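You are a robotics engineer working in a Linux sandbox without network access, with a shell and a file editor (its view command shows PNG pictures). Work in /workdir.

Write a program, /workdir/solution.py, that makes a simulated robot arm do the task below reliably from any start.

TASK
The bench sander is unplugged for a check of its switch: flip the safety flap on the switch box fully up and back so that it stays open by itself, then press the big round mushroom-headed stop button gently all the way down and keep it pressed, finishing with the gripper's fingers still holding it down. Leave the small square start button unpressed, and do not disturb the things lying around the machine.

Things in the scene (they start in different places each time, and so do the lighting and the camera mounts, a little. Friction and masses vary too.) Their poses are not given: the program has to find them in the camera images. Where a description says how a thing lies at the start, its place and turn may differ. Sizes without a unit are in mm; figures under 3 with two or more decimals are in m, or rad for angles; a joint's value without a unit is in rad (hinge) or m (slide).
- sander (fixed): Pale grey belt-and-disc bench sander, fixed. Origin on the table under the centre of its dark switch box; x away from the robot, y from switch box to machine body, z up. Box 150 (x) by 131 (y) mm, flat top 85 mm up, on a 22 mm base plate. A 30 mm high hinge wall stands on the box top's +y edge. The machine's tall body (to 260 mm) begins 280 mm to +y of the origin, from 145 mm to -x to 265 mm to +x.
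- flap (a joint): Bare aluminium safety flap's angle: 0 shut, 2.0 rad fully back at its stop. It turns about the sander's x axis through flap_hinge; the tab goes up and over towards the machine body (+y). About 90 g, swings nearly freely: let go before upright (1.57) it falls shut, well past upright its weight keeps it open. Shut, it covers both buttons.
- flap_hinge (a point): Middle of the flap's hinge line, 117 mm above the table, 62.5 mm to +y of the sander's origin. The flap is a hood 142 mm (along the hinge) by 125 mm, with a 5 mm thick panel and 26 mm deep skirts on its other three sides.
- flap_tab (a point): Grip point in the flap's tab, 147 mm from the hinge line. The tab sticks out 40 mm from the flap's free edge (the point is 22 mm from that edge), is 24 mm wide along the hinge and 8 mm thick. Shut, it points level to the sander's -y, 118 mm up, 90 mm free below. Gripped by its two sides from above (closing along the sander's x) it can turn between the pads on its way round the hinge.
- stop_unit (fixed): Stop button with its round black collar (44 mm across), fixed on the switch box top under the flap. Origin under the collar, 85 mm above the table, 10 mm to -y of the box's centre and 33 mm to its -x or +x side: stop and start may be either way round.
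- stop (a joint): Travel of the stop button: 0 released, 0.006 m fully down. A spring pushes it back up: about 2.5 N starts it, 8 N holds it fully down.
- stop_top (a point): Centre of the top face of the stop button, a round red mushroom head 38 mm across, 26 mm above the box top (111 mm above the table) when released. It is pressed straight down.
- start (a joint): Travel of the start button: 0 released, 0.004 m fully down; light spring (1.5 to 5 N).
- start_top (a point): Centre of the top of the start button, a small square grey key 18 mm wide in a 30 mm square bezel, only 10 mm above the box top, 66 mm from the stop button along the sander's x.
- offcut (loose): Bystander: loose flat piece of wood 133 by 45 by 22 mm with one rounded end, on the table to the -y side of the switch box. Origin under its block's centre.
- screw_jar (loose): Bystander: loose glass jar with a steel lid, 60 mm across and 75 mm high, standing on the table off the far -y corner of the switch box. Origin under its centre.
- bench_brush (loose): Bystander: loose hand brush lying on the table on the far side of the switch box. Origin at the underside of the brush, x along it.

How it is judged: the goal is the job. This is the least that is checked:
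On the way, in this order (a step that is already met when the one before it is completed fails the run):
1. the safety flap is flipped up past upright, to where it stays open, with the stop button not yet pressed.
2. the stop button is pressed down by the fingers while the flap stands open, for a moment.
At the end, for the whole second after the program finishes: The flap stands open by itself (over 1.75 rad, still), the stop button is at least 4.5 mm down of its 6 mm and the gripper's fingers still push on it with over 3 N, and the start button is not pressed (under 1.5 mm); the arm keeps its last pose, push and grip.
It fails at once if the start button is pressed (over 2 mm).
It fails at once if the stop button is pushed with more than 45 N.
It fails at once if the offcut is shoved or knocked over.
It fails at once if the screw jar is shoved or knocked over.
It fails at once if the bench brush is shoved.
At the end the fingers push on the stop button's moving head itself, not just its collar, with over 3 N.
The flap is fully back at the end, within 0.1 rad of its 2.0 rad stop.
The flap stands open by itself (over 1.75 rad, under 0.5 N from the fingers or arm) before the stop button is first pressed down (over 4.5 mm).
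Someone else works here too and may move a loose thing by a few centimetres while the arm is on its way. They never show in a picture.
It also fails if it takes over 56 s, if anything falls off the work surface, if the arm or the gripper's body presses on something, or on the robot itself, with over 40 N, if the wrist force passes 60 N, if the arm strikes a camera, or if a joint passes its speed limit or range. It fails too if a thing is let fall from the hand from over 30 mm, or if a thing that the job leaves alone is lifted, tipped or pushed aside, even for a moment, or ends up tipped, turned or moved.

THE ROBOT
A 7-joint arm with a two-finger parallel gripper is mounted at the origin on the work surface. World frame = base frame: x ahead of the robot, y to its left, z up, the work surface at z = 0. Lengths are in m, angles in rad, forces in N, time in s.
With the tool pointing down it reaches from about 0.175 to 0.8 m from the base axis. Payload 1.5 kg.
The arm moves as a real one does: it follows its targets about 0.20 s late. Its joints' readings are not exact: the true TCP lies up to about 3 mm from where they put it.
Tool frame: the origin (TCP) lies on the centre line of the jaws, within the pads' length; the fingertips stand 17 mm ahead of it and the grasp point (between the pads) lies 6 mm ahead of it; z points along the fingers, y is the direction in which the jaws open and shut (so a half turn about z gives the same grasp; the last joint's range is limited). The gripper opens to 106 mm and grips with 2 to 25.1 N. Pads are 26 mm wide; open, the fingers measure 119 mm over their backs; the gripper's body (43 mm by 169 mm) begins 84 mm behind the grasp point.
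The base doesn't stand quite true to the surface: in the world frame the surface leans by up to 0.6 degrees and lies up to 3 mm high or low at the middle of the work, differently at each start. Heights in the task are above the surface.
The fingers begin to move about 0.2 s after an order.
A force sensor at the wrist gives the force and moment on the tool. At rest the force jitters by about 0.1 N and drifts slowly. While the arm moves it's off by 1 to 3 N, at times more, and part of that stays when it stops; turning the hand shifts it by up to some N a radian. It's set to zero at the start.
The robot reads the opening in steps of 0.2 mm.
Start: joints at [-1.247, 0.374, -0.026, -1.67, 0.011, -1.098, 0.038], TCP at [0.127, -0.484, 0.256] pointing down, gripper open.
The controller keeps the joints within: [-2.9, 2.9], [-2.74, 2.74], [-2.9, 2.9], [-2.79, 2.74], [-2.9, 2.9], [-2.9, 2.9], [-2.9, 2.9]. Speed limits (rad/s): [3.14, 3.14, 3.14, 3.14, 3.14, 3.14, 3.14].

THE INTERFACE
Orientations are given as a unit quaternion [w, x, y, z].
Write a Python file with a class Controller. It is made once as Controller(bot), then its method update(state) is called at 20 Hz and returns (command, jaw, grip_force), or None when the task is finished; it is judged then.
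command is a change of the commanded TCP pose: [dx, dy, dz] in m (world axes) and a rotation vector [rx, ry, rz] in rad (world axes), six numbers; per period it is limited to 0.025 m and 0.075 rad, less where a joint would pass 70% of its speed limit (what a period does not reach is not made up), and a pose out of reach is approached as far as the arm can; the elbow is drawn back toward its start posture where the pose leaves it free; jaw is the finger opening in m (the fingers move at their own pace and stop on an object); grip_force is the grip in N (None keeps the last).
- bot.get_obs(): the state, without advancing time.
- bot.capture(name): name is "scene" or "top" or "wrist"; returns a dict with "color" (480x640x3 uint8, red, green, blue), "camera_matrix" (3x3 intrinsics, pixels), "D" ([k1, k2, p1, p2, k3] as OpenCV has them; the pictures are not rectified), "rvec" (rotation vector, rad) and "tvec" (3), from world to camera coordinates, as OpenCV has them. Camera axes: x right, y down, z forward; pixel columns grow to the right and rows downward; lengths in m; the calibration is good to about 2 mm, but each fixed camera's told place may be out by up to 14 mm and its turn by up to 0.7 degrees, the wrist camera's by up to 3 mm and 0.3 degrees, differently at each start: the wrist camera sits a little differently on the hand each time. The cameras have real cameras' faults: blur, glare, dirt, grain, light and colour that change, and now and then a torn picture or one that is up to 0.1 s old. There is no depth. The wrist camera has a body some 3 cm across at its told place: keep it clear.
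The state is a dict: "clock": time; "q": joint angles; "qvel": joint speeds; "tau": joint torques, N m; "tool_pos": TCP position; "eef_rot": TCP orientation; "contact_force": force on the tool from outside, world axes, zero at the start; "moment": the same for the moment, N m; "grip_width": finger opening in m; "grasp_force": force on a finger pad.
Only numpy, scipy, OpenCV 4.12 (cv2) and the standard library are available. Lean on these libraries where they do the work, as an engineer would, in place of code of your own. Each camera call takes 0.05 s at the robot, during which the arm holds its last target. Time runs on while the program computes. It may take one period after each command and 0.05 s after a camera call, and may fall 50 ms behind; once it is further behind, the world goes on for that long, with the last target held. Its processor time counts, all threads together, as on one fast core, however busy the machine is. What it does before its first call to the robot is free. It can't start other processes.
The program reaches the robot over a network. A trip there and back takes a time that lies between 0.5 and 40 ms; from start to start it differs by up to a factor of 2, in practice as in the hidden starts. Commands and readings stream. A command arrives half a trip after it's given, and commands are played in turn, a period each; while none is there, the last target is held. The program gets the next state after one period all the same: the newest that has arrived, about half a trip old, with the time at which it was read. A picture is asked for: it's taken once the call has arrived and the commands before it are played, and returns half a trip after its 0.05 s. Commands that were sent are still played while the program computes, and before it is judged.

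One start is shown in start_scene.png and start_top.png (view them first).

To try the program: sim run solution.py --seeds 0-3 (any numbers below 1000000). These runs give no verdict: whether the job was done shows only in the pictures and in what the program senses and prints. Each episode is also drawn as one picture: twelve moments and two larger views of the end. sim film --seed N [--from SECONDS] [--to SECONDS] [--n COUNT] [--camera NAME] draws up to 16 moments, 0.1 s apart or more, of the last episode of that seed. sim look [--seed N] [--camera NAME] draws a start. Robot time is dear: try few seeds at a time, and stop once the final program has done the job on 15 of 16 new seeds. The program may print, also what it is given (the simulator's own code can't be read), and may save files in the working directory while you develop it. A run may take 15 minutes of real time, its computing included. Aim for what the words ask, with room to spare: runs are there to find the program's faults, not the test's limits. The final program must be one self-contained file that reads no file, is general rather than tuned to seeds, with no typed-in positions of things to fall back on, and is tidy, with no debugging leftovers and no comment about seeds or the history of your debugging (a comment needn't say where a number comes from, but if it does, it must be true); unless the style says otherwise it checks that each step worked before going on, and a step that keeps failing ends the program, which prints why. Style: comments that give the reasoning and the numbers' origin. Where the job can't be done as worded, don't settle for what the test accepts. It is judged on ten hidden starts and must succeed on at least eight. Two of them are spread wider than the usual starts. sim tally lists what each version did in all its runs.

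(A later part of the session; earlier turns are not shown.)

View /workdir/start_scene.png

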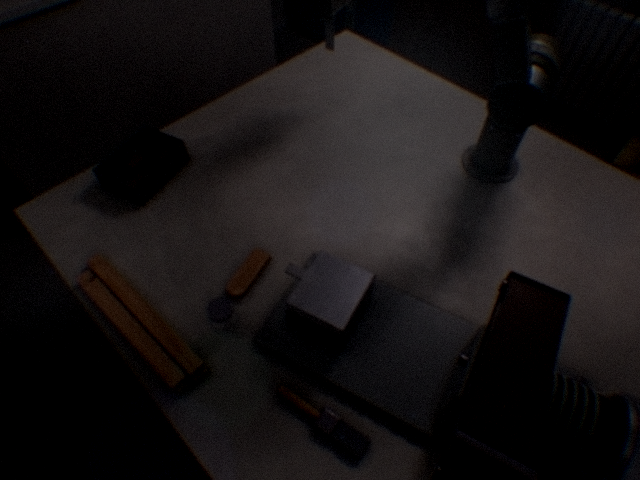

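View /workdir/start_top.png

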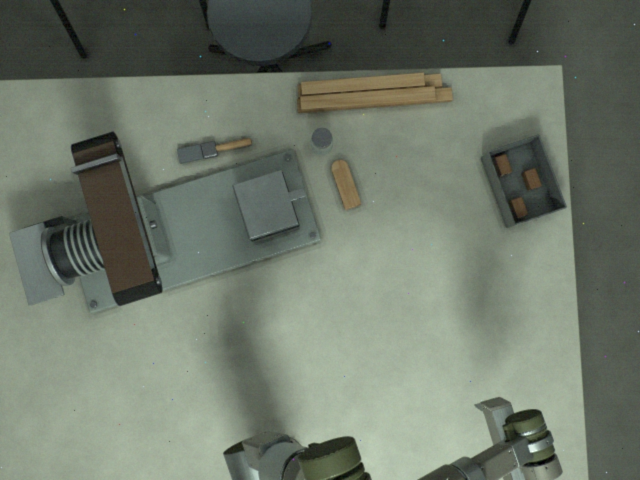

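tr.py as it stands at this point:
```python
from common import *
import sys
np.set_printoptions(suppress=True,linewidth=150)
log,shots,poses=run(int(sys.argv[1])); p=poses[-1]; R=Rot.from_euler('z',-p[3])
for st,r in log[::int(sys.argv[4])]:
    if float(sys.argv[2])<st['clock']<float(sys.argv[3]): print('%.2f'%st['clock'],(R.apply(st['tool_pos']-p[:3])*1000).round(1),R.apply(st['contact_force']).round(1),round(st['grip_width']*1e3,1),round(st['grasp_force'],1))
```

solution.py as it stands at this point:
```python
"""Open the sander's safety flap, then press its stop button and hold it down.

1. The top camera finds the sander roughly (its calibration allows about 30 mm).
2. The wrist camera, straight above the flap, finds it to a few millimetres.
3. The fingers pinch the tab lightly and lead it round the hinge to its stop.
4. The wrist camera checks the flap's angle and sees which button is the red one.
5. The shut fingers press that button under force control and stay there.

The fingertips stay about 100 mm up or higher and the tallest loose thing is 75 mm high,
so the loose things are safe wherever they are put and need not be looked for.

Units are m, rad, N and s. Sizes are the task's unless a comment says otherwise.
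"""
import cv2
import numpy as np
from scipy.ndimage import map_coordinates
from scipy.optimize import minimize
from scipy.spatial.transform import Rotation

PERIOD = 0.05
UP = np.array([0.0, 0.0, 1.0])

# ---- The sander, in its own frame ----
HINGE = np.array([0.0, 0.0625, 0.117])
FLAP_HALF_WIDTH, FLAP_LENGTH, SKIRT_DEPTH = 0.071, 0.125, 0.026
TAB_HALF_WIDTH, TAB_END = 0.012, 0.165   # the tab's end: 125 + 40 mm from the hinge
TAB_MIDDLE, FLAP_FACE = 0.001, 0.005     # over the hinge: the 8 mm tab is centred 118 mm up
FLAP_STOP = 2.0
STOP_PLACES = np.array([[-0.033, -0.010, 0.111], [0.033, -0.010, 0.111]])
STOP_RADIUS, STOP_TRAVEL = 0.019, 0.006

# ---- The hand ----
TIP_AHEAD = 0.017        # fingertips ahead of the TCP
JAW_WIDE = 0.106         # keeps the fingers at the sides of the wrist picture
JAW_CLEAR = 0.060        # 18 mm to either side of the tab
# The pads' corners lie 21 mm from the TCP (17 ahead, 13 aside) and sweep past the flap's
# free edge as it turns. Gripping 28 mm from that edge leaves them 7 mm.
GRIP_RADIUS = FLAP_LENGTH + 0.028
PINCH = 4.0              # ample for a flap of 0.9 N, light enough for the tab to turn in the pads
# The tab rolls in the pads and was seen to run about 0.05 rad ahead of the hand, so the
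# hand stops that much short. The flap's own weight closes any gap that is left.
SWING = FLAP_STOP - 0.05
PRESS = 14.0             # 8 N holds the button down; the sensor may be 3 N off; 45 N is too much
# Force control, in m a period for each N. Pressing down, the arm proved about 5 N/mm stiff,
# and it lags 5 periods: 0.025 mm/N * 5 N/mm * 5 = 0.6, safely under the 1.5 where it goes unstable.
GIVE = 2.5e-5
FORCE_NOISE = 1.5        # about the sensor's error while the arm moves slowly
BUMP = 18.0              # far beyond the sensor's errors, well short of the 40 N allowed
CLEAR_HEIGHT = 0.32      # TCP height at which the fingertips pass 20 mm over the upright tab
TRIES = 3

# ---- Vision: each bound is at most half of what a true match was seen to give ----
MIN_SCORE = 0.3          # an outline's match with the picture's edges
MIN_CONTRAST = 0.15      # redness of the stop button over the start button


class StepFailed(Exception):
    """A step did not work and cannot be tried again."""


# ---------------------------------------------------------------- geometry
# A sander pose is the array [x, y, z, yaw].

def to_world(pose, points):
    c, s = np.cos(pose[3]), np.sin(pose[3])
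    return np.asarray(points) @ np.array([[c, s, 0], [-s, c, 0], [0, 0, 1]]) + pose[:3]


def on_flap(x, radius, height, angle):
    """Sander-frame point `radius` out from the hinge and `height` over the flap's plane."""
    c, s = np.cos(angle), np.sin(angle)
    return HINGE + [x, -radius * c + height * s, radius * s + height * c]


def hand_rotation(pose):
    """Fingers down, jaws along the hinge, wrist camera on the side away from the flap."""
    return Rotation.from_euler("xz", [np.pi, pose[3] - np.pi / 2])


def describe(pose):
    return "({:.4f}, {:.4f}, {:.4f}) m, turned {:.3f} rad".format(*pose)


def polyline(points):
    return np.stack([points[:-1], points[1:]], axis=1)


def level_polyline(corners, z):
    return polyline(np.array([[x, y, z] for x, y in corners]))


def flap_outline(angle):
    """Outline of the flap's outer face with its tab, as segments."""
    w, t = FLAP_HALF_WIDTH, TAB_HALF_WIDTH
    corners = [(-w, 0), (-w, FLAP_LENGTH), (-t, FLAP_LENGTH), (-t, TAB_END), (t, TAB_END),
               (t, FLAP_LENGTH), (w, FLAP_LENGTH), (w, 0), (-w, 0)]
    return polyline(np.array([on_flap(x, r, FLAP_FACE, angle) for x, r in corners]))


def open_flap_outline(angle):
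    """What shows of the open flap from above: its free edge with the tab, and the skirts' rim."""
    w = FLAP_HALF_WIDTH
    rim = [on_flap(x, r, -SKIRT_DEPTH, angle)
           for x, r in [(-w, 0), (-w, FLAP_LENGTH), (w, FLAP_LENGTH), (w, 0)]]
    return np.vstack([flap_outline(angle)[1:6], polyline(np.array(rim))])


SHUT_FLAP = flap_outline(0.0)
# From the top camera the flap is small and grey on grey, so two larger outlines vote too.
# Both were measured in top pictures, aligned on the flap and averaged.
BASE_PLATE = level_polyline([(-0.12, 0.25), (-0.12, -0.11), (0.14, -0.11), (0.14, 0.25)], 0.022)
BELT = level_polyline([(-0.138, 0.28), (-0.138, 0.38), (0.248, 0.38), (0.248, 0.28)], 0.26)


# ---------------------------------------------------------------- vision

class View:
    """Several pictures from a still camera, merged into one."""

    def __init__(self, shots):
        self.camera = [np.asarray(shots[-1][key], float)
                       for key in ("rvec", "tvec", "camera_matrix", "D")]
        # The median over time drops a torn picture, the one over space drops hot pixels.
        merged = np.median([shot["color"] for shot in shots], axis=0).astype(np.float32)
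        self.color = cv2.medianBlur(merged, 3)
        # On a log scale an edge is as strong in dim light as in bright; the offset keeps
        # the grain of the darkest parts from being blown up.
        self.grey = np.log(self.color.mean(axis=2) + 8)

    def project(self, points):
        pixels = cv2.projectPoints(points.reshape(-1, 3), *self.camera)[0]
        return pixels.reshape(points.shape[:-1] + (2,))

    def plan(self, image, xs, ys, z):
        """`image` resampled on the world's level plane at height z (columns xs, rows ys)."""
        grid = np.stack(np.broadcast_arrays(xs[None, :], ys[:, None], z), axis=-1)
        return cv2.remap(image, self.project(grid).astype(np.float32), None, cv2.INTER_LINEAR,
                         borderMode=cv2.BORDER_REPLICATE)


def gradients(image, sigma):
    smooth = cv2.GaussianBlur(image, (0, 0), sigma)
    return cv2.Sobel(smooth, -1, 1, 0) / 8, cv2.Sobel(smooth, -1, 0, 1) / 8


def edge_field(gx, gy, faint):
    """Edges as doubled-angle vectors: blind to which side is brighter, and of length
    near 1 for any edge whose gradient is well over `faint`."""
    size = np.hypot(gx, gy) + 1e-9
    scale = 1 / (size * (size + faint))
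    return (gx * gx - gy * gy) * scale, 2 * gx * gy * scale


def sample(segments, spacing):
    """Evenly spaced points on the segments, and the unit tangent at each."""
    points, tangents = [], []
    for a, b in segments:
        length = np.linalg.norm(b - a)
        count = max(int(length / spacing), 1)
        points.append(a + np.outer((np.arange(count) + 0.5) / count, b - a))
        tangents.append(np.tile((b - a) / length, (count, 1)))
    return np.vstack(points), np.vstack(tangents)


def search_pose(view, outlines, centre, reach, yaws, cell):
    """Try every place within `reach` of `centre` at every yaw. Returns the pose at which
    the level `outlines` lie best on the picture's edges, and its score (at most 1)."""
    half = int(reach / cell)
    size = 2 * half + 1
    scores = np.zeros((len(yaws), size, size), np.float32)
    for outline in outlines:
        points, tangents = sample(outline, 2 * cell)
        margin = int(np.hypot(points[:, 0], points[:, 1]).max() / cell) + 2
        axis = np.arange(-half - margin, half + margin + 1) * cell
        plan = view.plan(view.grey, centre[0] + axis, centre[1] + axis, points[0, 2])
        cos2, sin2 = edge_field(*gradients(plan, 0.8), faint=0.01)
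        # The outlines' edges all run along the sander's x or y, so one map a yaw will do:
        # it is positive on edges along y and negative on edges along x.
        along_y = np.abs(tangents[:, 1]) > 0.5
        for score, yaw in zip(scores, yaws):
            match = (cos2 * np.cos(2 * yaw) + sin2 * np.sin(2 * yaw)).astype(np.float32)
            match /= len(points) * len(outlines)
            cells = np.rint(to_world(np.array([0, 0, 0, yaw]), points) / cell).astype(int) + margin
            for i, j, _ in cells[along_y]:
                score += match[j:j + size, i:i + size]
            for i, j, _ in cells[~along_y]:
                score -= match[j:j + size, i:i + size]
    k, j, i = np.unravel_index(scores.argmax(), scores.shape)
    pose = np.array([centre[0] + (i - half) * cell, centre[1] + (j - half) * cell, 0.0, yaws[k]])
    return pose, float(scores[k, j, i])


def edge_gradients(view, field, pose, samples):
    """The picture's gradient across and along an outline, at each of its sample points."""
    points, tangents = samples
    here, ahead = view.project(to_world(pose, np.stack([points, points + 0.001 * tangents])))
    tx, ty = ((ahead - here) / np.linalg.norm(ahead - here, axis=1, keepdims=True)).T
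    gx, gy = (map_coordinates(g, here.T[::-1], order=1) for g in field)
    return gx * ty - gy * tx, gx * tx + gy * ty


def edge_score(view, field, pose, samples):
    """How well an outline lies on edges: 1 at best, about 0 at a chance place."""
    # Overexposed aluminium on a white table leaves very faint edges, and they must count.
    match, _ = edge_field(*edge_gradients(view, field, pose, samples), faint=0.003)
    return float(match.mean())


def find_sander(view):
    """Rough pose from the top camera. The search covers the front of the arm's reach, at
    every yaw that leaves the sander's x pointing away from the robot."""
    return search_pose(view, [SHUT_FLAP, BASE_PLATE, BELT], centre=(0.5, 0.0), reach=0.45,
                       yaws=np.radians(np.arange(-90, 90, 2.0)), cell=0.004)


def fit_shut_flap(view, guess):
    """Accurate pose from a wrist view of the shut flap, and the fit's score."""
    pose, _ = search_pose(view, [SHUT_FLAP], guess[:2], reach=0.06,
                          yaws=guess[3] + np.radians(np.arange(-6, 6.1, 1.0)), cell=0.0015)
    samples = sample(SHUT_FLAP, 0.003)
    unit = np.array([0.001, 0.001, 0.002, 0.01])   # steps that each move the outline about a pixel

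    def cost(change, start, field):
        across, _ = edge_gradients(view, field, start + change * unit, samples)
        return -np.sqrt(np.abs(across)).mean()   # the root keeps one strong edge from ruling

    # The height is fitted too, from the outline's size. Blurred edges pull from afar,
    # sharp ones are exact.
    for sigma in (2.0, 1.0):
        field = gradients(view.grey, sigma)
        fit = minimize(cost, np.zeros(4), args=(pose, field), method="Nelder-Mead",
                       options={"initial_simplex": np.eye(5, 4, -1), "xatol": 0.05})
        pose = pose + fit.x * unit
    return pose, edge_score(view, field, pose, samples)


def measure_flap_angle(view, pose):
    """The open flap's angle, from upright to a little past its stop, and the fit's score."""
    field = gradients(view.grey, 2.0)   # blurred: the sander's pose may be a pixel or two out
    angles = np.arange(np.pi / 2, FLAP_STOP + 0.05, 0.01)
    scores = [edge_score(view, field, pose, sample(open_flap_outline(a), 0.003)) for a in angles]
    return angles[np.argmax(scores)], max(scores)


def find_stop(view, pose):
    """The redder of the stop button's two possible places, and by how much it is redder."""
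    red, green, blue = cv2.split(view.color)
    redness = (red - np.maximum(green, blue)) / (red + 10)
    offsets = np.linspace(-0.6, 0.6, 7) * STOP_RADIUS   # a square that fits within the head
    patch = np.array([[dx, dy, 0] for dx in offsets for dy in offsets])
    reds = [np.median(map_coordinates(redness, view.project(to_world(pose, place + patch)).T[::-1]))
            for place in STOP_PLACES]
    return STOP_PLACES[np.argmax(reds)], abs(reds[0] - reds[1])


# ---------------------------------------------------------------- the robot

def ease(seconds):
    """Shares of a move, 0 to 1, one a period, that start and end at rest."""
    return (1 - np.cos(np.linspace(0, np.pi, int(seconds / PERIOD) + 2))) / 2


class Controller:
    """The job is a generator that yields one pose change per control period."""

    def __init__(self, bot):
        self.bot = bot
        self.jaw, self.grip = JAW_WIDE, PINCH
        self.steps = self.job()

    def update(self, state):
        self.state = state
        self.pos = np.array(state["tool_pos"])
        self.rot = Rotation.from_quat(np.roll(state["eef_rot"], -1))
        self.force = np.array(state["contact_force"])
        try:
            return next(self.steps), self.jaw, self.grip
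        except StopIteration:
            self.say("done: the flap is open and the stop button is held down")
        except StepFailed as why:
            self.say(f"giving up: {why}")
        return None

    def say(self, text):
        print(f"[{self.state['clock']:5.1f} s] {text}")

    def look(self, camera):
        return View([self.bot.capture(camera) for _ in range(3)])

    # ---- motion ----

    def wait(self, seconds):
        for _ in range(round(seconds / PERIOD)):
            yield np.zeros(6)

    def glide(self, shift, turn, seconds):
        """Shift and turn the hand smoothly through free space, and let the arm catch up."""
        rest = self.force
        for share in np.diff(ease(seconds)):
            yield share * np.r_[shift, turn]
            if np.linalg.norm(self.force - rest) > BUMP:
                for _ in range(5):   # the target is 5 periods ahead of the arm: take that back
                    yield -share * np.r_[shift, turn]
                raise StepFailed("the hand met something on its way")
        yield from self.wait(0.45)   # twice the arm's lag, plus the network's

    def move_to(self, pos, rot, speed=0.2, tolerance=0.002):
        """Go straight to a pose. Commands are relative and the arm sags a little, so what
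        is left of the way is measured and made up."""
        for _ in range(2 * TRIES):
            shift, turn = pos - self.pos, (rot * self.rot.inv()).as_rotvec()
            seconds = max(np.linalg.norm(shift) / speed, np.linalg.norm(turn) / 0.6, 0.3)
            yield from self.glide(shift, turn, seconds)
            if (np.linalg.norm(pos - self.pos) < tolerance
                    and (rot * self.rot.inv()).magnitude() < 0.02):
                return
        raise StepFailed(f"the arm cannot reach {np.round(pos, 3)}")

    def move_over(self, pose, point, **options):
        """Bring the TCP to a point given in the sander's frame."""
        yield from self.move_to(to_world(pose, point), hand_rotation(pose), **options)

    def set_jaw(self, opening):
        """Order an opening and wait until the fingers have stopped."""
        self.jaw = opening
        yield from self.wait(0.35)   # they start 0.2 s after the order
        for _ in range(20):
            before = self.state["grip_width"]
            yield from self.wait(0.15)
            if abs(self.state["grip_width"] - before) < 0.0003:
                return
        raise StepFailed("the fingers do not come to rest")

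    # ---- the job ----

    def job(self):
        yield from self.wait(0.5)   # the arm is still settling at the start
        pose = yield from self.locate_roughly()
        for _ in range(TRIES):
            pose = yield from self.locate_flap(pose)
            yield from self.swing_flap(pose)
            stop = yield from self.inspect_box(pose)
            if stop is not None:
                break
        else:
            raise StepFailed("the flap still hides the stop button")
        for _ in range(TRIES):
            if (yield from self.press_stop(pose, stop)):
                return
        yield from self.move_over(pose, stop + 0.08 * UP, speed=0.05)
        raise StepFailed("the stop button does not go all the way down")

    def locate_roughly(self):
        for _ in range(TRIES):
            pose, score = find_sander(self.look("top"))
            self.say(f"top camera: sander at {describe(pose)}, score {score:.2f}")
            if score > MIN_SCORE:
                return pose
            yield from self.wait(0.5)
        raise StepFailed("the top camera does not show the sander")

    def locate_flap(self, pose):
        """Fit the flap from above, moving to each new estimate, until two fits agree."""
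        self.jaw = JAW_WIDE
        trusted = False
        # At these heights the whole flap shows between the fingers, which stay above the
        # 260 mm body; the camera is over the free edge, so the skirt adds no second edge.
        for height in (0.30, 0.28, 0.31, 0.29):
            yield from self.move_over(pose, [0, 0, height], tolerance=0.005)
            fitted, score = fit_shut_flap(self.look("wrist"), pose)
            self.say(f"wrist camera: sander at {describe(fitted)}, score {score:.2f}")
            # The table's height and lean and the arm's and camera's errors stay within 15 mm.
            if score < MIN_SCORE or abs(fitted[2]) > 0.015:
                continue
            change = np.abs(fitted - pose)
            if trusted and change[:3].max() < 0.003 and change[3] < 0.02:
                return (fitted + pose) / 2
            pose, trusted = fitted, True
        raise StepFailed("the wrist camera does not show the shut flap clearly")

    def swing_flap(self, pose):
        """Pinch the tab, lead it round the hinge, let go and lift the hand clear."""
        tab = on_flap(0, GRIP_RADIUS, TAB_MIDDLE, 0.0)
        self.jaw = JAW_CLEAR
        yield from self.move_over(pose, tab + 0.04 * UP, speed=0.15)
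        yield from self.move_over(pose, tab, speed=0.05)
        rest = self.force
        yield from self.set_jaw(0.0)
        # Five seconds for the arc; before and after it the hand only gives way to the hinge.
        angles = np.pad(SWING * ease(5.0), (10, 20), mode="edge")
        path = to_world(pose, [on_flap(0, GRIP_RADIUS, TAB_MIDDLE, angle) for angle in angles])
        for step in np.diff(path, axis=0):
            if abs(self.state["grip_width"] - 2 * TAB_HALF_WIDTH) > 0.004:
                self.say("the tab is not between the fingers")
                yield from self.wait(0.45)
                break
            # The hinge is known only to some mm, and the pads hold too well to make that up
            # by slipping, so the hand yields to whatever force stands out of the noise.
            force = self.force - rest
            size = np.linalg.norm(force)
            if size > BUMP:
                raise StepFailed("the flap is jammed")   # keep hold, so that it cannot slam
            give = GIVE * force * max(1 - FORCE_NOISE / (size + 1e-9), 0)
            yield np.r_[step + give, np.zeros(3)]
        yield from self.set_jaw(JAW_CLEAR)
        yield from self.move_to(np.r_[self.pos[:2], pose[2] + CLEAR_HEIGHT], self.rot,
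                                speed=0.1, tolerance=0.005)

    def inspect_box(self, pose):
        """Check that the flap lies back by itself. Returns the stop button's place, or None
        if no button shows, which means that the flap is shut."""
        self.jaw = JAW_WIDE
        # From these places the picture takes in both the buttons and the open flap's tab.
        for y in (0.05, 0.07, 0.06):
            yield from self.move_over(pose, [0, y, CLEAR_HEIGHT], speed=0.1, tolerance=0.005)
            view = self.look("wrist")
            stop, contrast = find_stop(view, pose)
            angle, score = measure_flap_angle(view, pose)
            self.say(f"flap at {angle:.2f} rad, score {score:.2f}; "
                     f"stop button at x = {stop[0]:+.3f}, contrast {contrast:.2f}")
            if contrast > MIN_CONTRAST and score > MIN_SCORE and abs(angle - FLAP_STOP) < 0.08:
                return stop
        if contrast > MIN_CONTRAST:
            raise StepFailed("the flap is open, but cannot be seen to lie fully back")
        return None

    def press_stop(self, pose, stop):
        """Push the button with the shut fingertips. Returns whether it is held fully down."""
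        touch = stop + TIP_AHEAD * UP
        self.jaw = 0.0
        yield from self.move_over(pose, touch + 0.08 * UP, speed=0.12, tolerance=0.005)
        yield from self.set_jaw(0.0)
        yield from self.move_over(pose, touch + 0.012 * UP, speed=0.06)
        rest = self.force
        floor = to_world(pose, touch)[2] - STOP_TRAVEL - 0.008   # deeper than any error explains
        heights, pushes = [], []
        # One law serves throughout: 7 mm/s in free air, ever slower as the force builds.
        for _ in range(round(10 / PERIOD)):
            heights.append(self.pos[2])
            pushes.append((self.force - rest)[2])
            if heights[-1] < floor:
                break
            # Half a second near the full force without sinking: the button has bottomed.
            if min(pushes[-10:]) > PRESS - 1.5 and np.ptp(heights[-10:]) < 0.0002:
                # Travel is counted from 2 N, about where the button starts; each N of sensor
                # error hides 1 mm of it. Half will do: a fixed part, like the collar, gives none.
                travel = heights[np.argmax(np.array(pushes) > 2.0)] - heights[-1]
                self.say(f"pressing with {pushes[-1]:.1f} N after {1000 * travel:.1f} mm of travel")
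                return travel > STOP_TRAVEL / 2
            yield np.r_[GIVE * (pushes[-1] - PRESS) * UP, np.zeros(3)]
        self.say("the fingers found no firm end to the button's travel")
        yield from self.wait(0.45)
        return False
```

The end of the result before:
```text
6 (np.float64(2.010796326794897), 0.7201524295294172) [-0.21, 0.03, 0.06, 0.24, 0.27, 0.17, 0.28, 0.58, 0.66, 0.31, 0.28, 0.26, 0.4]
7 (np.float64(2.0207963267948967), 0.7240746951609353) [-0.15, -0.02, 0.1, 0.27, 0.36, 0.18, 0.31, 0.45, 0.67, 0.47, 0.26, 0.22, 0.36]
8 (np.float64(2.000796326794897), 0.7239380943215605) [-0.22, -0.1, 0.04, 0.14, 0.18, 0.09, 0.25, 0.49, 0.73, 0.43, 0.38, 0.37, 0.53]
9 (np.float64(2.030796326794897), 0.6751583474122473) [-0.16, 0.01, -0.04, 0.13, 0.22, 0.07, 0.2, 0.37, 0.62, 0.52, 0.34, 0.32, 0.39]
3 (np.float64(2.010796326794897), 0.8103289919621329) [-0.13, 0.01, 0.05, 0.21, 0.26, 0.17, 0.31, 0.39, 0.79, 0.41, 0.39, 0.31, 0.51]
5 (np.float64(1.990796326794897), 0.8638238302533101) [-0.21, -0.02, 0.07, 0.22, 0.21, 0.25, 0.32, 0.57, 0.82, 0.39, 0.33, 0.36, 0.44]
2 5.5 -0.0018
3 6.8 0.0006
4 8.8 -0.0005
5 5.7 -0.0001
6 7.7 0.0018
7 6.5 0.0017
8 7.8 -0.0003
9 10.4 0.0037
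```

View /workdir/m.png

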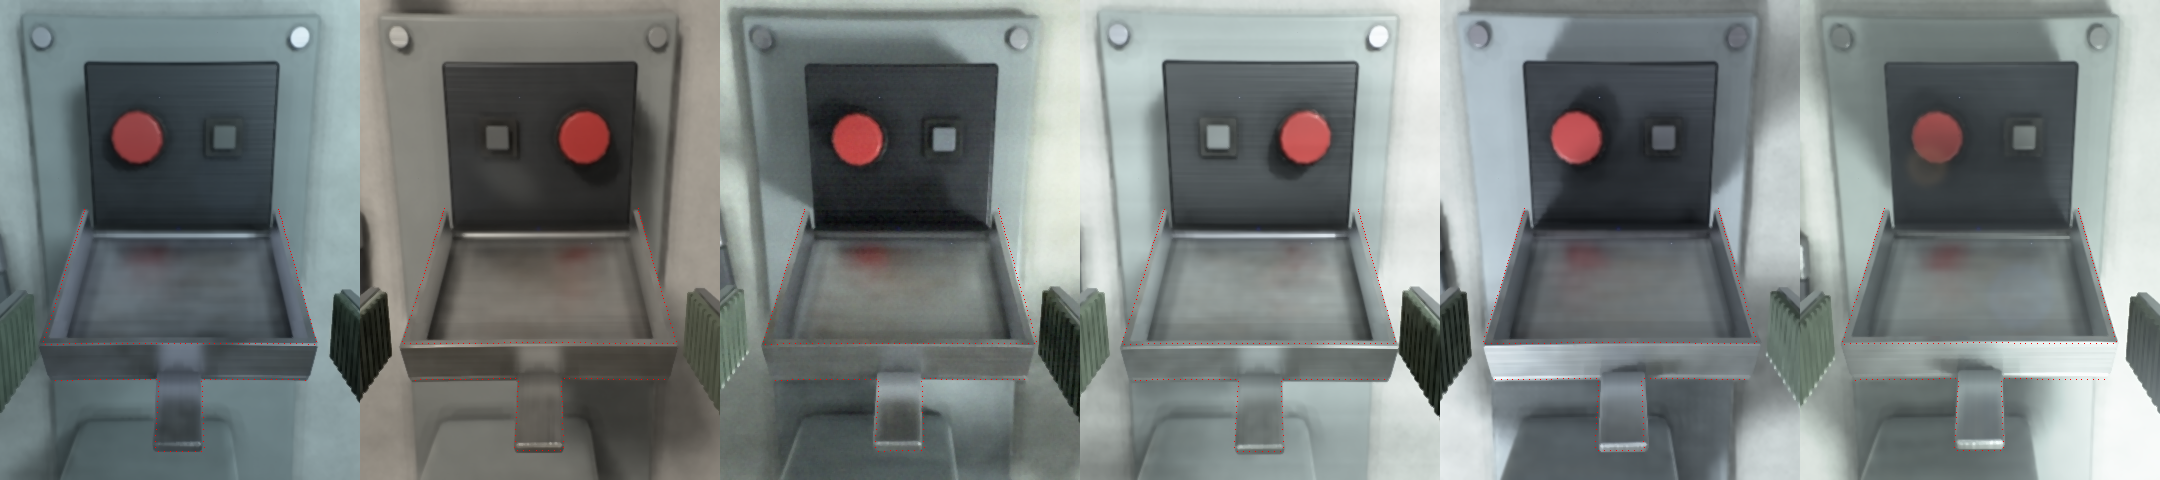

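```bash
cd /workdir; python3 tr.py 9 9 17.5 4; echo; python3 tr.py 4 11 16.5 4; sim film --seed 1028 --from 10 --to 17 --n 12 --camera wrist
```

```text
9.12 [  0.  -90.5 117.8] [ 0.1 -0.  -0.4] 60.0 0.0
9.32 [ -0.2 -90.5 117.5] [-0.   0.1  0.2] 60.0 0.0
9.53 [ -0.4 -90.4 117.2] [-0.2  0.1 -0.3] 35.8 0.0
9.72 [ -3.1 -90.4 116.8] [-4.8  1.   3.2] 24.0 4.0
9.93 [ -3.1 -90.4 116.8] [-5.1  0.9  2.5] 24.0 4.0
10.12 [ -3.1 -90.4 116.8] [-5.   1.1  2.6] 24.0 4.0
10.32 [ -3.1 -90.4 116.8] [-4.9  1.   2.5] 24.0 4.0
10.53 [ -3.1 -90.4 116.8] [-4.7  0.9  2.2] 24.0 4.0
10.72 [ -3.1 -90.4 117.8] [-4.6  0.3 -0.9] 24.0 4.0
10.93 [ -3.1 -90.3 122.3] [-4.6 -0.2 -1.1] 24.0 4.0
11.12 [ -3.1 -90.  128.8] [-5.3  0.3 -1.3] 24.0 4.0
11.32 [ -3.1 -89.2 136.8] [-5.3  0.4 -1. ] 24.0 4.0
11.53 [ -3.2 -87.6 147. ] [-5.3 -0.1 -1.1] 24.0 4.0
11.72 [ -3.2 -84.9 158.6] [-4.9  0.  -1.5] 24.0 4.0
11.93 [ -3.2 -80.6 171.5] [-4.7 -0.9 -1.3] 24.0 4.0
12.12 [ -3.2 -74.5 185.3] [-3.2 -1.  -1.1] 24.0 4.0
12.32 [ -3.2 -66.3 199.3] [-2.5 -0.9 -1.5] 24.0 4.0
12.53 [ -3.1 -55.9 213.1] [-1.7 -0.6 -1.4] 24.0 4.0
12.72 [ -3.  -43.5 226.1] [ 0.2 -0.4 -1.4] 24.0 4.0
12.93 [ -2.9 -29.1 237.8] [ 0.7  1.  -1.9] 24.0 4.0
13.12 [ -2.8 -13.4 247.7] [ 3.4  1.1 -3.5] 24.0 4.0
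13.32 [ -2.6   3.  255.6] [ 5.   1.1 -5.1] 24.0 4.0
13.53 [ -2.4  19.2 261.5] [ 5.8  1.  -6.1] 24.0 4.0
13.72 [ -2.2  34.9 265.2] [ 4.3  0.  -7.1] 24.0 4.0
13.93 [ -2.   49.9 266.9] [ 4.  -0.3 -6. ] 24.0 4.0
14.12 [ -1.8  63.9 267.1] [ 5.2 -1.1 -6.8] 24.0 4.0
14.32 [ -1.6  76.6 266.6] [ 5.6 -2.2 -8. ] 24.0 4.0
14.53 [ -1.4  87.6 264.9] [ 3.2 -1.5 -7. ] 24.0 4.0
14.72 [ -1.2  99.  262. ] [ 3.1 -3.2 -6.7] 24.0 4.1
14.93 [ -1.1 107.4 259.7] [ 2.6 -2.6 -4.7] 24.0 5.7
15.12 [ -1.  111.3 258.5] [ 0.9 -4.3  1.9] 24.0 5.9
15.32 [ -0.9 111.5 258.5] [-0.  -7.5  4.2] 24.0 5.1
15.53 [ -1.  112.3 258.2] [-0.5 -7.8  4.4] 24.0 4.6
15.72 [ -1.  112.4 258.2] [-0.4 -7.5  4.2] 24.0 4.6
15.93 [ -1.  112.4 258.1] [-0.4 -7.2  4.2] 24.0 4.6
16.12 [ -1.  112.4 258.2] [-0.1 -6.8  4.1] 24.0 4.6
16.32 [ -1.  112.4 258.2] [ 0.3 -6.9  3.9] 24.0 4.6
16.52 [ -1.  112.3 258.2] [ 0.7 -6.5  3.8] 24.0 4.7
16.73 [ -2.1 122.5 256. ] [0.7 1.2 0.3] 48.2 0.0
16.93 [ -1.6 119.7 256.2] [-0.3  0.4  0.2] 59.8 0.0
17.12 [ -1.5 117.1 256.2] [-0.2  0.1  0.2] 60.0 0.0
17.32 [ -1.2 116.6 256.4] [-0.7  0.7 -0.8] 60.0 0.1

11.03 [ -1.6 -83.9 157.8] [-3.7  0.4 -0.9] 24.0 4.0
11.22 [ -1.5 -79.6 170.6] [-1.7  0.6 -1. ] 24.0 4.0
11.43 [ -1.4 -73.5 184.3] [-0.8 -0.3 -2. ] 24.0 4.0
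11.62 [ -1.4 -65.2 198.4] [-1.   0.  -1.4] 24.0 4.0
11.82 [ -1.3 -55.  212.2] [ 0.9  1.1 -1.5] 24.0 4.0
12.03 [ -1.2 -42.7 225.2] [ 2.5 -0.  -2.2] 24.0 4.0
12.22 [ -1.2 -28.6 236.9] [ 3.2  2.4 -2. ] 24.0 4.0
12.43 [ -1.1 -13.2 246.9] [ 4.   1.5 -3.7] 24.0 4.0
12.62 [ -1.   3. 255.] [ 5.3  1.7 -5.5] 24.0 4.0
12.82 [ -0.9  19.3 261. ] [ 5.3  1.2 -5.7] 24.0 4.0
13.03 [ -0.8  35.5 265. ] [ 4.9  1.2 -5.8] 24.0 4.0
13.22 [ -0.7  51.1 267.1] [ 6.2 -0.7 -5.8] 24.0 4.0
13.43 [ -0.7  66.  267.4] [ 5.  -1.  -5.4] 24.0 4.0
13.62 [ -0.6  79.8 266.1] [ 4.5 -1.1 -3.2] 24.0 4.0
13.82 [ -0.5  92.  263.8] [ 4.4 -1.4 -3.5] 24.0 4.0
14.03 [ -0.5 102.  261. ] [ 2.8 -1.1 -2.7] 24.0 4.0
14.22 [ -0.4 109.9 258.3] [ 2.3 -1.1 -1.8] 24.0 4.0
14.43 [ -0.4 115.6 256.2] [ 2.1 -1.6 -3.6] 24.0 4.0
14.62 [ -0.4 117.8 255.3] [ 1.4 -3.3 -2. ] 24.0 4.0
14.82 [ -0.4 117.9 255.2] [ 0.5 -5.9 -0.5] 24.0 4.0
15.03 [ -0.4 117.9 255.2] [ 1.  -6.1 -1.5] 24.0 4.0
15.22 [ -0.4 117.9 255.2] [ 1.4 -5.5  0.7] 24.0 4.0
15.43 [ -0.4 117.9 255.2] [ 1.  -5.   1.4] 24.0 4.0
15.62 [ -0.4 117.9 255.2] [-0.7 -4.9  3.8] 24.0 4.0
15.82 [ -0.3 117.9 255.1] [-1.1 -4.6  4.5] 24.0 4.0
16.02 [  0.9 122.3 253.6] [0.1 0.1 0.5] 48.2 0.0
16.23 [  0.6 120.7 253.7] [0.1 0.5 0.1] 59.8 0.0
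16.43 [  0.6 119.7 254. ] [ 0.4 -0.1  0. ] 60.0 0.0
picture: /workdir/pics/part_0_1028.png
```

```bash
cd /workdir; python3 - <<'E'
s=open('solution.py').read()
a=s.index("# free edge as it turns."); b=s.index("PINCH =")
s=s[:a]+'''# free edge as it turns. Gripping 32 mm from that edge leaves them 11 mm, for the pose's
# error and the tab's rolling, and still puts 21 mm of the tab between the pads.
GRIP_RADIUS = FLAP_LENGTH + 0.032
'''+s[b:]
s=s.replace("# and it lags 5 periods: 0.025 mm/N * 5 N/mm * 5 = 0.6, safely under the 1.5 where it goes unstable.","# and it lags 5 periods: 0.025 mm/N * 5 N/mm * 5 = 0.6, and such a loop is stable up to 1.5.")
open('solution.py','w').write(s)
E
cat solution.py wrap.txt > dbg.py; sim run dbg.py --seeds 1028; python3 tr.py 10 12 17.5 4
```

```text
seed 1028: ran (28.63 s, 0.47 s of it while the program computed)
  peaks (forces smoothed over 0.04 s; joint_speed as a share of its limit): {'wrist_N': 14.11, 'joint_speed': 0.24}
  printed:
    [  0.5 s] top camera: sander at (0.6840, 0.0040, 0.0000) m, turned 0.105 rad, score 0.71
    [  5.3 s] wrist camera: sander at (0.6830, 0.0070, -0.0018) m, turned 0.110 rad, score 0.91
    [  6.2 s] wrist camera: sander at (0.6829, 0.0070, -0.0019) m, turned 0.109 rad, score 0.92
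    [ 19.4 s] flap at 2.03 rad, score 0.66; stop button at x = -0.033, contrast 0.58
    [ 27.3 s] pressing with 13.4 N after 6.1 mm of travel
    [ 27.3 s] done: the flap is open and the stop button is held down
    log r10_114912
seed 1028 drawn, picture: /workdir/pics/film_31_1028.png
1 run
12.12 [ -3.2 -77.9 186.9] [-3.4 -0.7 -1.2] 24.0 4.0
12.32 [ -3.2 -69.5 201.3] [-2.8 -0.4 -1.8] 24.0 4.0
12.53 [ -3.2 -58.8 215.5] [-1.9  0.  -1.9] 24.0 4.0
12.72 [ -3.1 -45.9 228.7] [ 0.   0.4 -2.1] 24.0 4.0
12.93 [ -3.  -31.2 240.7] [ 0.7  1.9 -3.1] 24.0 4.0
13.12 [ -2.8 -15.1 250.7] [ 3.5  2.  -5.1] 24.0 4.0
13.32 [ -2.7   1.4 258.9] [ 4.8  1.7 -6.5] 24.0 4.0
13.53 [ -2.5  17.4 265. ] [ 5.4  1.3 -7. ] 24.0 4.0
13.72 [ -2.3  33.3 269. ] [ 4.1  0.1 -7.6] 24.0 4.0
13.93 [ -2.1  48.9 271.1] [ 4.  -0.3 -6.3] 24.0 4.0
14.12 [ -1.9  63.7 271.3] [ 5.3 -1.1 -6.8] 24.0 4.0
14.32 [ -1.7  76.7 270.9] [ 5.6 -2.2 -8.1] 24.0 4.0
14.53 [ -1.5  88.2 269.2] [ 3.  -1.4 -6.8] 24.0 4.0
14.72 [ -1.2 100.4 265.8] [ 2.9 -2.9 -5.8] 24.0 4.0
14.93 [ -1.1 109.3 262.6] [ 3.1 -2.2 -5.6] 24.0 4.0
15.12 [ -1.  112.3 261.3] [ 1.8 -5.1 -0.3] 24.0 4.0
15.32 [ -1.  112.5 261.3] [ 0.8 -7.6  2.3] 24.0 4.0
15.53 [ -1.  114.3 260.7] [ 0.3 -7.   2.4] 24.0 4.0
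15.72 [ -0.9 114.3 260.7] [ 0.4 -6.8  2.3] 24.0 4.0
15.93 [ -1.  114.3 260.7] [ 0.4 -6.6  2.4] 24.0 4.0
16.12 [ -1.  114.3 260.7] [ 0.6 -6.2  2.4] 24.0 4.0
16.32 [ -1.  114.3 260.7] [ 0.6 -6.4  2.3] 24.0 4.0
16.52 [ -1.  114.3 260.7] [ 1.  -6.2  2.2] 24.0 4.0
16.73 [ -2.  123.6 258.6] [0.4 1.1 0.2] 48.2 0.0
16.93 [ -1.4 121.5 258.2] [-0.3  0.4 -0.1] 59.8 0.0
17.12 [ -1.2 118.7 258.1] [-0.2 -0.1  0.1] 60.0 0.0
17.32 [ -0.6 118.3 258.6] [-0.5  0.3 -0.9] 60.0 0.0
```

```bash
cd /workdir; cat solution.py > miss.py; cat >> miss.py <<'E'

_B=Controller
class Controller(_B):
    first=True
    def swing_flap(s,pose):
        if s.first: s.first=False; pose=pose+[0,0,.03,0]
        return super().swing_flap(pose)
E
sim run miss.py --seeds 7; sim run solution.py --seeds 2000-2007 | grep -v "camera:"
```

```text
seed 7: ran (43.03 s, 0.49 s of it while the program computed)
  peaks (forces smoothed over 0.04 s; joint_speed as a share of its limit): {'wrist_N': 14.28, 'joint_speed': 0.29}
  printed:
    [  0.5 s] top camera: sander at (0.6480, 0.0280, 0.0000) m, turned -0.175 rad, score 0.69
    [  6.0 s] wrist camera: sander at (0.6459, 0.0295, 0.0047) m, turned -0.181 rad, score 0.91
    [  6.9 s] wrist camera: sander at (0.6459, 0.0297, 0.0047) m, turned -0.182 rad, score 0.91
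    [ 10.5 s] the tab is not between the fingers
    [ 16.2 s] flap at 2.03 rad, score 0.15; stop button at x = -0.033, contrast 0.00
    [ 17.1 s] flap at 2.04 rad, score 0.11; stop button at x = +0.033, contrast 0.00
    [ 18.0 s] flap at 2.04 rad, score 0.07; stop button at x = -0.033, contrast 0.00
    [ 19.0 s] wrist camera: sander at (0.6460, 0.0296, 0.0048) m, turned -0.181 rad, score 0.92
    [ 19.9 s] wrist camera: sander at (0.6459, 0.0297, 0.0050) m, turned -0.181 rad, score 0.91
    [ 33.1 s] flap at 2.01 rad, score 0.73; stop button at x = +0.033, contrast 0.82
    [ 41.7 s] pressing with 13.5 N after 6.1 mm of travel
    [ 41.7 s] done: the flap is open and the stop button is held down
seed 7 drawn, picture: /workdir/pics/film_32_7.png
1 run
seed 2000: ran (27.62 s, 0.46 s of it while the program computed)
  peaks (forces smoothed over 0.04 s; joint_speed as a share of its limit): {'wrist_N': 14.74, 'joint_speed': 0.3}
  printed:
    [ 18.5 s] flap at 2.01 rad, score 0.83; stop button at x = -0.033, contrast 0.48
    [ 26.3 s] pressing with 14.1 N after 6.1 mm of travel
    [ 26.3 s] done: the flap is open and the stop button is held down
seed 2001: ran (27.41 s, 0.44 s of it while the program computed)
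  peaks (forces smoothed over 0.04 s; joint_speed as a share of its limit): {'wrist_N': 14.47, 'joint_speed': 0.23}
  printed:
    [ 17.9 s] flap at 2.00 rad, score 0.75; stop button at x = +0.033, contrast 0.62
    [ 26.1 s] pressing with 13.9 N after 6.1 mm of travel
    [ 26.1 s] done: the flap is open and the stop button is held down
seed 2002: ran (28.73 s, 0.42 s of it while the program computed)
  peaks (forces smoothed over 0.04 s; joint_speed as a share of its limit): {'wrist_N': 14.52, 'joint_speed': 0.31}
  printed:
    [ 19.2 s] flap at 2.00 rad, score 0.77; stop button at x = +0.033, contrast 0.58
    [ 27.4 s] pressing with 13.5 N after 6.1 mm of travel
    [ 27.4 s] done: the flap is open and the stop button is held down
seed 2003: ran (26.94 s, 0.43 s of it while the program computed)
  peaks (forces smoothed over 0.04 s; joint_speed as a share of its limit): {'wrist_N': 15.21, 'joint_speed': 0.3}
  printed:
    [ 18.2 s] flap at 2.01 rad, score 0.80; stop button at x = -0.033, contrast 0.52
    [ 25.6 s] pressing with 14.6 N after 6.1 mm of travel
    [ 25.6 s] done: the flap is open and the stop button is held down
seed 2004: ran (27.55 s, 0.53 s of it while the program computed)
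  peaks (forces smoothed over 0.04 s; joint_speed as a share of its limit): {'wrist_N': 14.88, 'joint_speed': 0.22}
  printed:
    [ 18.5 s] flap at 2.01 rad, score 0.65; stop button at x = +0.033, contrast 0.68
    [ 26.2 s] pressing with 13.7 N after 5.8 mm of travel
    [ 26.2 s] done: the flap is open and the stop button is held down
seed 2005: ran (29.27 s, 0.51 s of it while the program computed)
  peaks (forces smoothed over 0.04 s; joint_speed as a share of its limit): {'wrist_N': 14.09, 'joint_speed': 0.22}
  printed:
    [ 19.8 s] flap at 1.99 rad, score 0.73; stop button at x = -0.033, contrast 0.74
    [ 28.0 s] pressing with 13.6 N after 6.1 mm of travel
    [ 28.0 s] done: the flap is open and the stop button is held down
seed 2006: ran (29.03 s, 0.47 s of it while the program computed)
  peaks (forces smoothed over 0.04 s; joint_speed as a share of its limit): {'wrist_N': 14.33, 'joint_speed': 0.25}
  printed:
    [ 19.5 s] flap at 2.00 rad, score 0.82; stop button at x = -0.033, contrast 0.64
    [ 27.7 s] pressing with 13.6 N after 6.1 mm of travel
    [ 27.7 s] done: the flap is open and the stop button is held down
seed 2007: ran (28.3 s, 0.53 s of it while the program computed)
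  peaks (forces smoothed over 0.04 s; joint_speed as a share of its limit): {'wrist_N': 14.89, 'joint_speed': 0.25}
  printed:
    [ 19.1 s] flap at 2.00 rad, score 0.72; stop button at x = -0.033, contrast 0.59
    [ 27.0 s] pressing with 14.3 N after 6.1 mm of travel
    [ 27.0 s] done: the flap is open and the stop button is held down
seed 2000 drawn, picture: /workdir/pics/film_40_2000.png
seed 2001 drawn, picture: /workdir/pics/film_40_2001.png
seed 2002 drawn, picture: /workdir/pics/film_40_2002.png
seed 2003 drawn, picture: /workdir/pics/film_40_2003.png
seed 2004 drawn, picture: /workdir/pics/film_40_2004.png
seed 2005 drawn, picture: /workdir/pics/film_40_2005.png
seed 2006 drawn, picture: /workdir/pics/film_40_2006.png
seed 2007 drawn, picture: /workdir/pics/film_40_2007.png
8 run
```

```bash
cd /workdir; sim run solution.py --seeds 2008-2015 | grep -v "camera:"; python3 - <<'E'
import cv2,glob,numpy as np
ims=[]
for s in range(2000,2016):
    i=cv2.imread(glob.glob('pics/film_*_%d.png'%s)[0]); 
    ims.append(np.hstack([i[:225,:300],i[450:675,900:],cv2.resize(i[675:,:600],(300,225))]))
cv2.imwrite('m.png',np.vstack([np.hstack(ims[i:i+2]) for i in range(0,16,2)]))
E
sim tally
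```

View /workdir/m.png

```text
seed 2008: ran (27.7 s, 0.44 s of it while the program computed)
  peaks (forces smoothed over 0.04 s; joint_speed as a share of its limit): {'wrist_N': 14.35, 'joint_speed': 0.37}
  printed:
    [ 18.2 s] flap at 2.00 rad, score 0.80; stop button at x = +0.033, contrast 0.52
    [ 26.4 s] pressing with 13.8 N after 6.1 mm of travel
    [ 26.4 s] done: the flap is open and the stop button is held down
seed 2009: ran (28.88 s, 0.47 s of it while the program computed)
  peaks (forces smoothed over 0.04 s; joint_speed as a share of its limit): {'wrist_N': 14.78, 'joint_speed': 0.32}
  printed:
    [ 19.7 s] flap at 2.00 rad, score 0.72; stop button at x = +0.033, contrast 0.65
    [ 27.6 s] pressing with 14.0 N after 6.0 mm of travel
    [ 27.6 s] done: the flap is open and the stop button is held down
seed 2010: ran (29.37 s, 0.46 s of it while the program computed)
  peaks (forces smoothed over 0.04 s; joint_speed as a share of its limit): {'wrist_N': 14.97, 'joint_speed': 0.31}
  printed:
    [ 20.1 s] flap at 2.02 rad, score 0.76; stop button at x = -0.033, contrast 0.71
    [ 28.1 s] pressing with 13.9 N after 6.0 mm of travel
    [ 28.1 s] done: the flap is open and the stop button is held down
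seed 2011: ran (27.62 s, 0.5 s of it while the program computed)
  peaks (forces smoothed over 0.04 s; joint_speed as a share of its limit): {'wrist_N': 14.74, 'joint_speed': 0.25}
  printed:
    [ 18.5 s] flap at 1.99 rad, score 0.66; stop button at x = -0.033, contrast 0.68
    [ 26.3 s] pressing with 13.9 N after 6.0 mm of travel
    [ 26.3 s] done: the flap is open and the stop button is held down
seed 2012: ran (28.6 s, 0.48 s of it while the program computed)
  peaks (forces smoothed over 0.04 s; joint_speed as a share of its limit): {'wrist_N': 14.75, 'joint_speed': 0.21}
  printed:
    [ 18.7 s] flap at 2.00 rad, score 0.84; stop button at x = +0.033, contrast 0.65
    [ 27.3 s] pressing with 13.4 N after 6.0 mm of travel
    [ 27.3 s] done: the flap is open and the stop button is held down
seed 2013: ran (28.19 s, 0.43 s of it while the program computed)
  peaks (forces smoothed over 0.04 s; joint_speed as a share of its limit): {'wrist_N': 14.29, 'joint_speed': 0.28}
  printed:
    [ 19.2 s] flap at 2.03 rad, score 0.64; stop button at x = +0.033, contrast 0.64
    [ 26.9 s] pressing with 13.6 N after 6.1 mm of travel
    [ 26.9 s] done: the flap is open and the stop button is held down
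seed 2014: ran (27.57 s, 0.51 s of it while the program computed)
  peaks (forces smoothed over 0.04 s; joint_speed as a share of its limit): {'wrist_N': 14.55, 'joint_speed': 0.3}
  printed:
    [ 18.8 s] flap at 1.99 rad, score 0.72; stop button at x = -0.033, contrast 0.70
    [ 26.3 s] pressing with 14.1 N after 6.0 mm of travel
    [ 26.3 s] done: the flap is open and the stop button is held down
seed 2015: ran (27.71 s, 0.45 s of it while the program computed)
  peaks (forces smoothed over 0.04 s; joint_speed as a share of its limit): {'wrist_N': 15.31, 'joint_speed': 0.2}
  printed:
    [ 18.4 s] flap at 2.01 rad, score 0.68; stop button at x = -0.033, contrast 0.66
    [ 26.4 s] pressing with 14.6 N after 6.1 mm of travel
    [ 26.4 s] done: the flap is open and the stop button is held down
seed 2008 drawn, picture: /workdir/pics/film_48_2008.png
seed 2009 drawn, picture: /workdir/pics/film_48_2009.png
seed 2010 drawn, picture: /workdir/pics/film_48_2010.png
seed 2011 drawn, picture: /workdir/pics/film_48_2011.png
seed 2012 drawn, picture: /workdir/pics/film_48_2012.png
seed 2013 drawn, picture: /workdir/pics/film_48_2013.png
seed 2014 drawn, picture: /workdir/pics/film_48_2014.png
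seed 2015 drawn, picture: /workdir/pics/film_48_2015.png
8 run
version 1, cap.py: 2 runs, on seeds 0-1; peak wrist force 0 N, highest fall 0 mm, largest shift of a thing to be left alone 0 mm
version 2, cap.py: 14 runs, on seeds 2-15; peak wrist force 0 N, highest fall 0 mm, largest shift of a thing to be left alone 0 mm
version 3, ex1.py: 4 runs, on seeds 0-3; peak wrist force 1 N, highest fall 0 mm, largest shift of a thing to be left alone 0 mm
version 4, dbg.py: 2 runs, on seeds 0-1; peak wrist force 15 N, highest fall 0 mm, largest shift of a thing to be left alone 0 mm
version 5, dbg.py: 4 runs, on seeds 0-3; peak wrist force 15 N, highest fall 0 mm, largest shift of a thing to be left alone 0 mm
version 6, dbg.py: 4 runs, on seeds 1001,1011,1028,1035; peak wrist force 15 N, highest fall 0 mm, largest shift of a thing to be left alone 0 mm
version 7, dbg.py: 1 runs, on seeds 1028; peak wrist force 14 N, highest fall 0 mm, largest shift of a thing to be left alone 0 mm
version 8, miss.py: 1 runs, on seeds 7; peak wrist force 14 N, highest fall 0 mm, largest shift of a thing to be left alone 0 mm
version 9, solution.py as it stands: 16 runs, on seeds 2000-2015; peak wrist force 15 N, highest fall 0 mm, largest shift of a thing to be left alone 0 mm
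```

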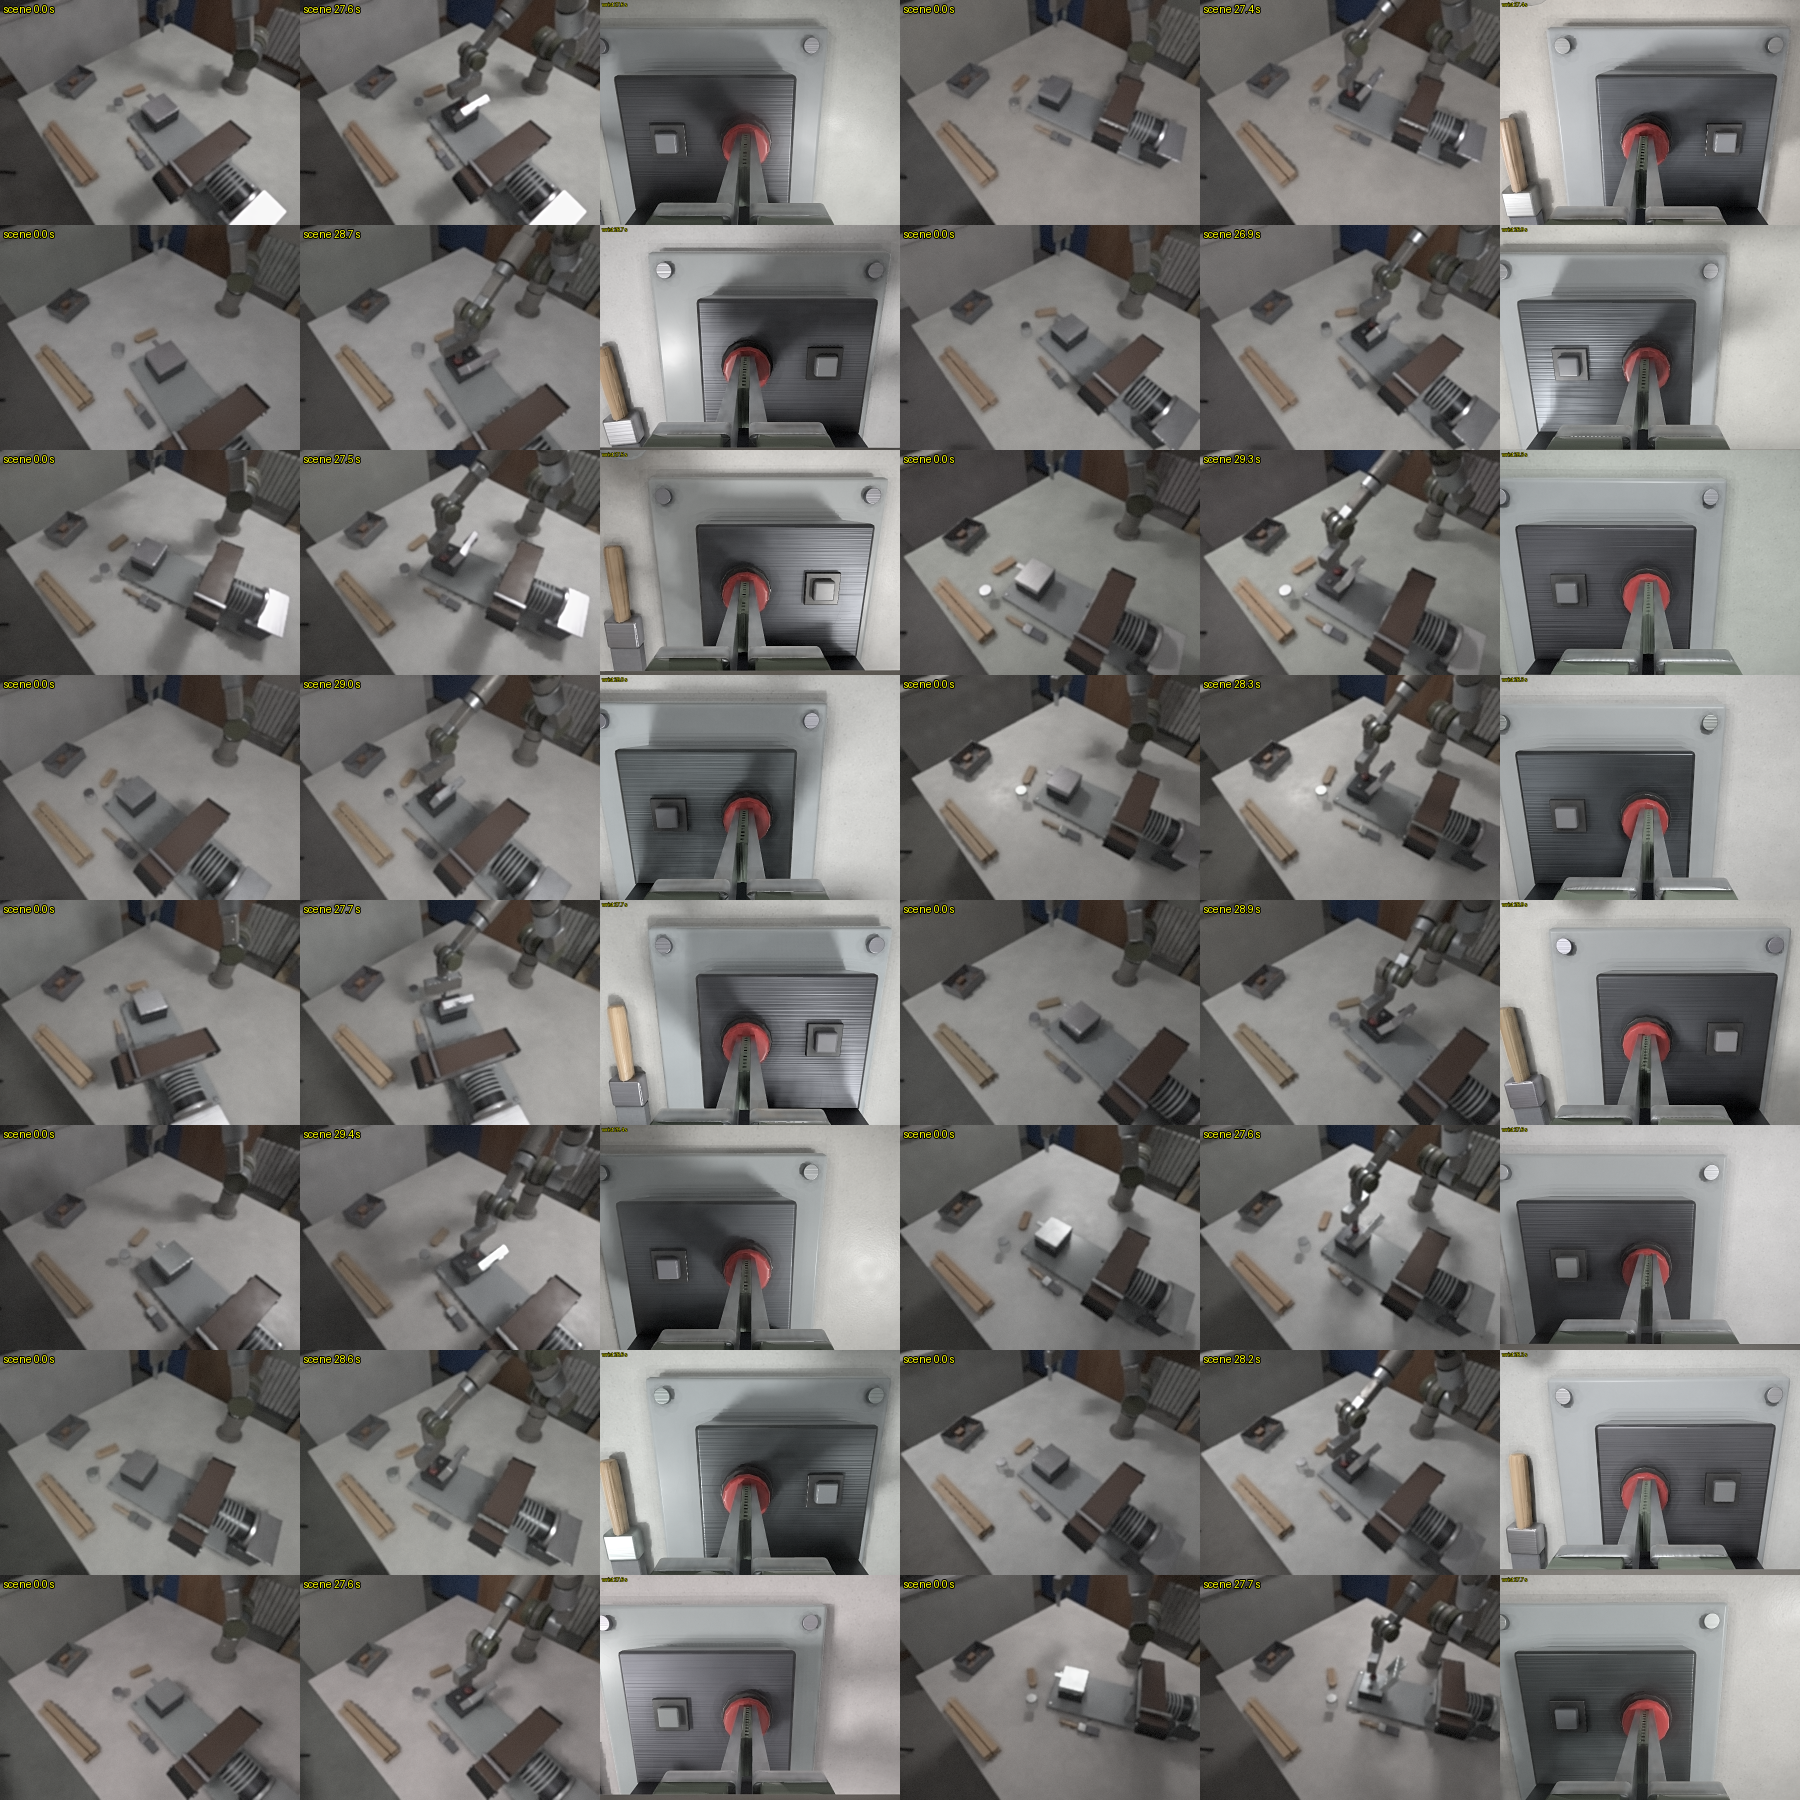

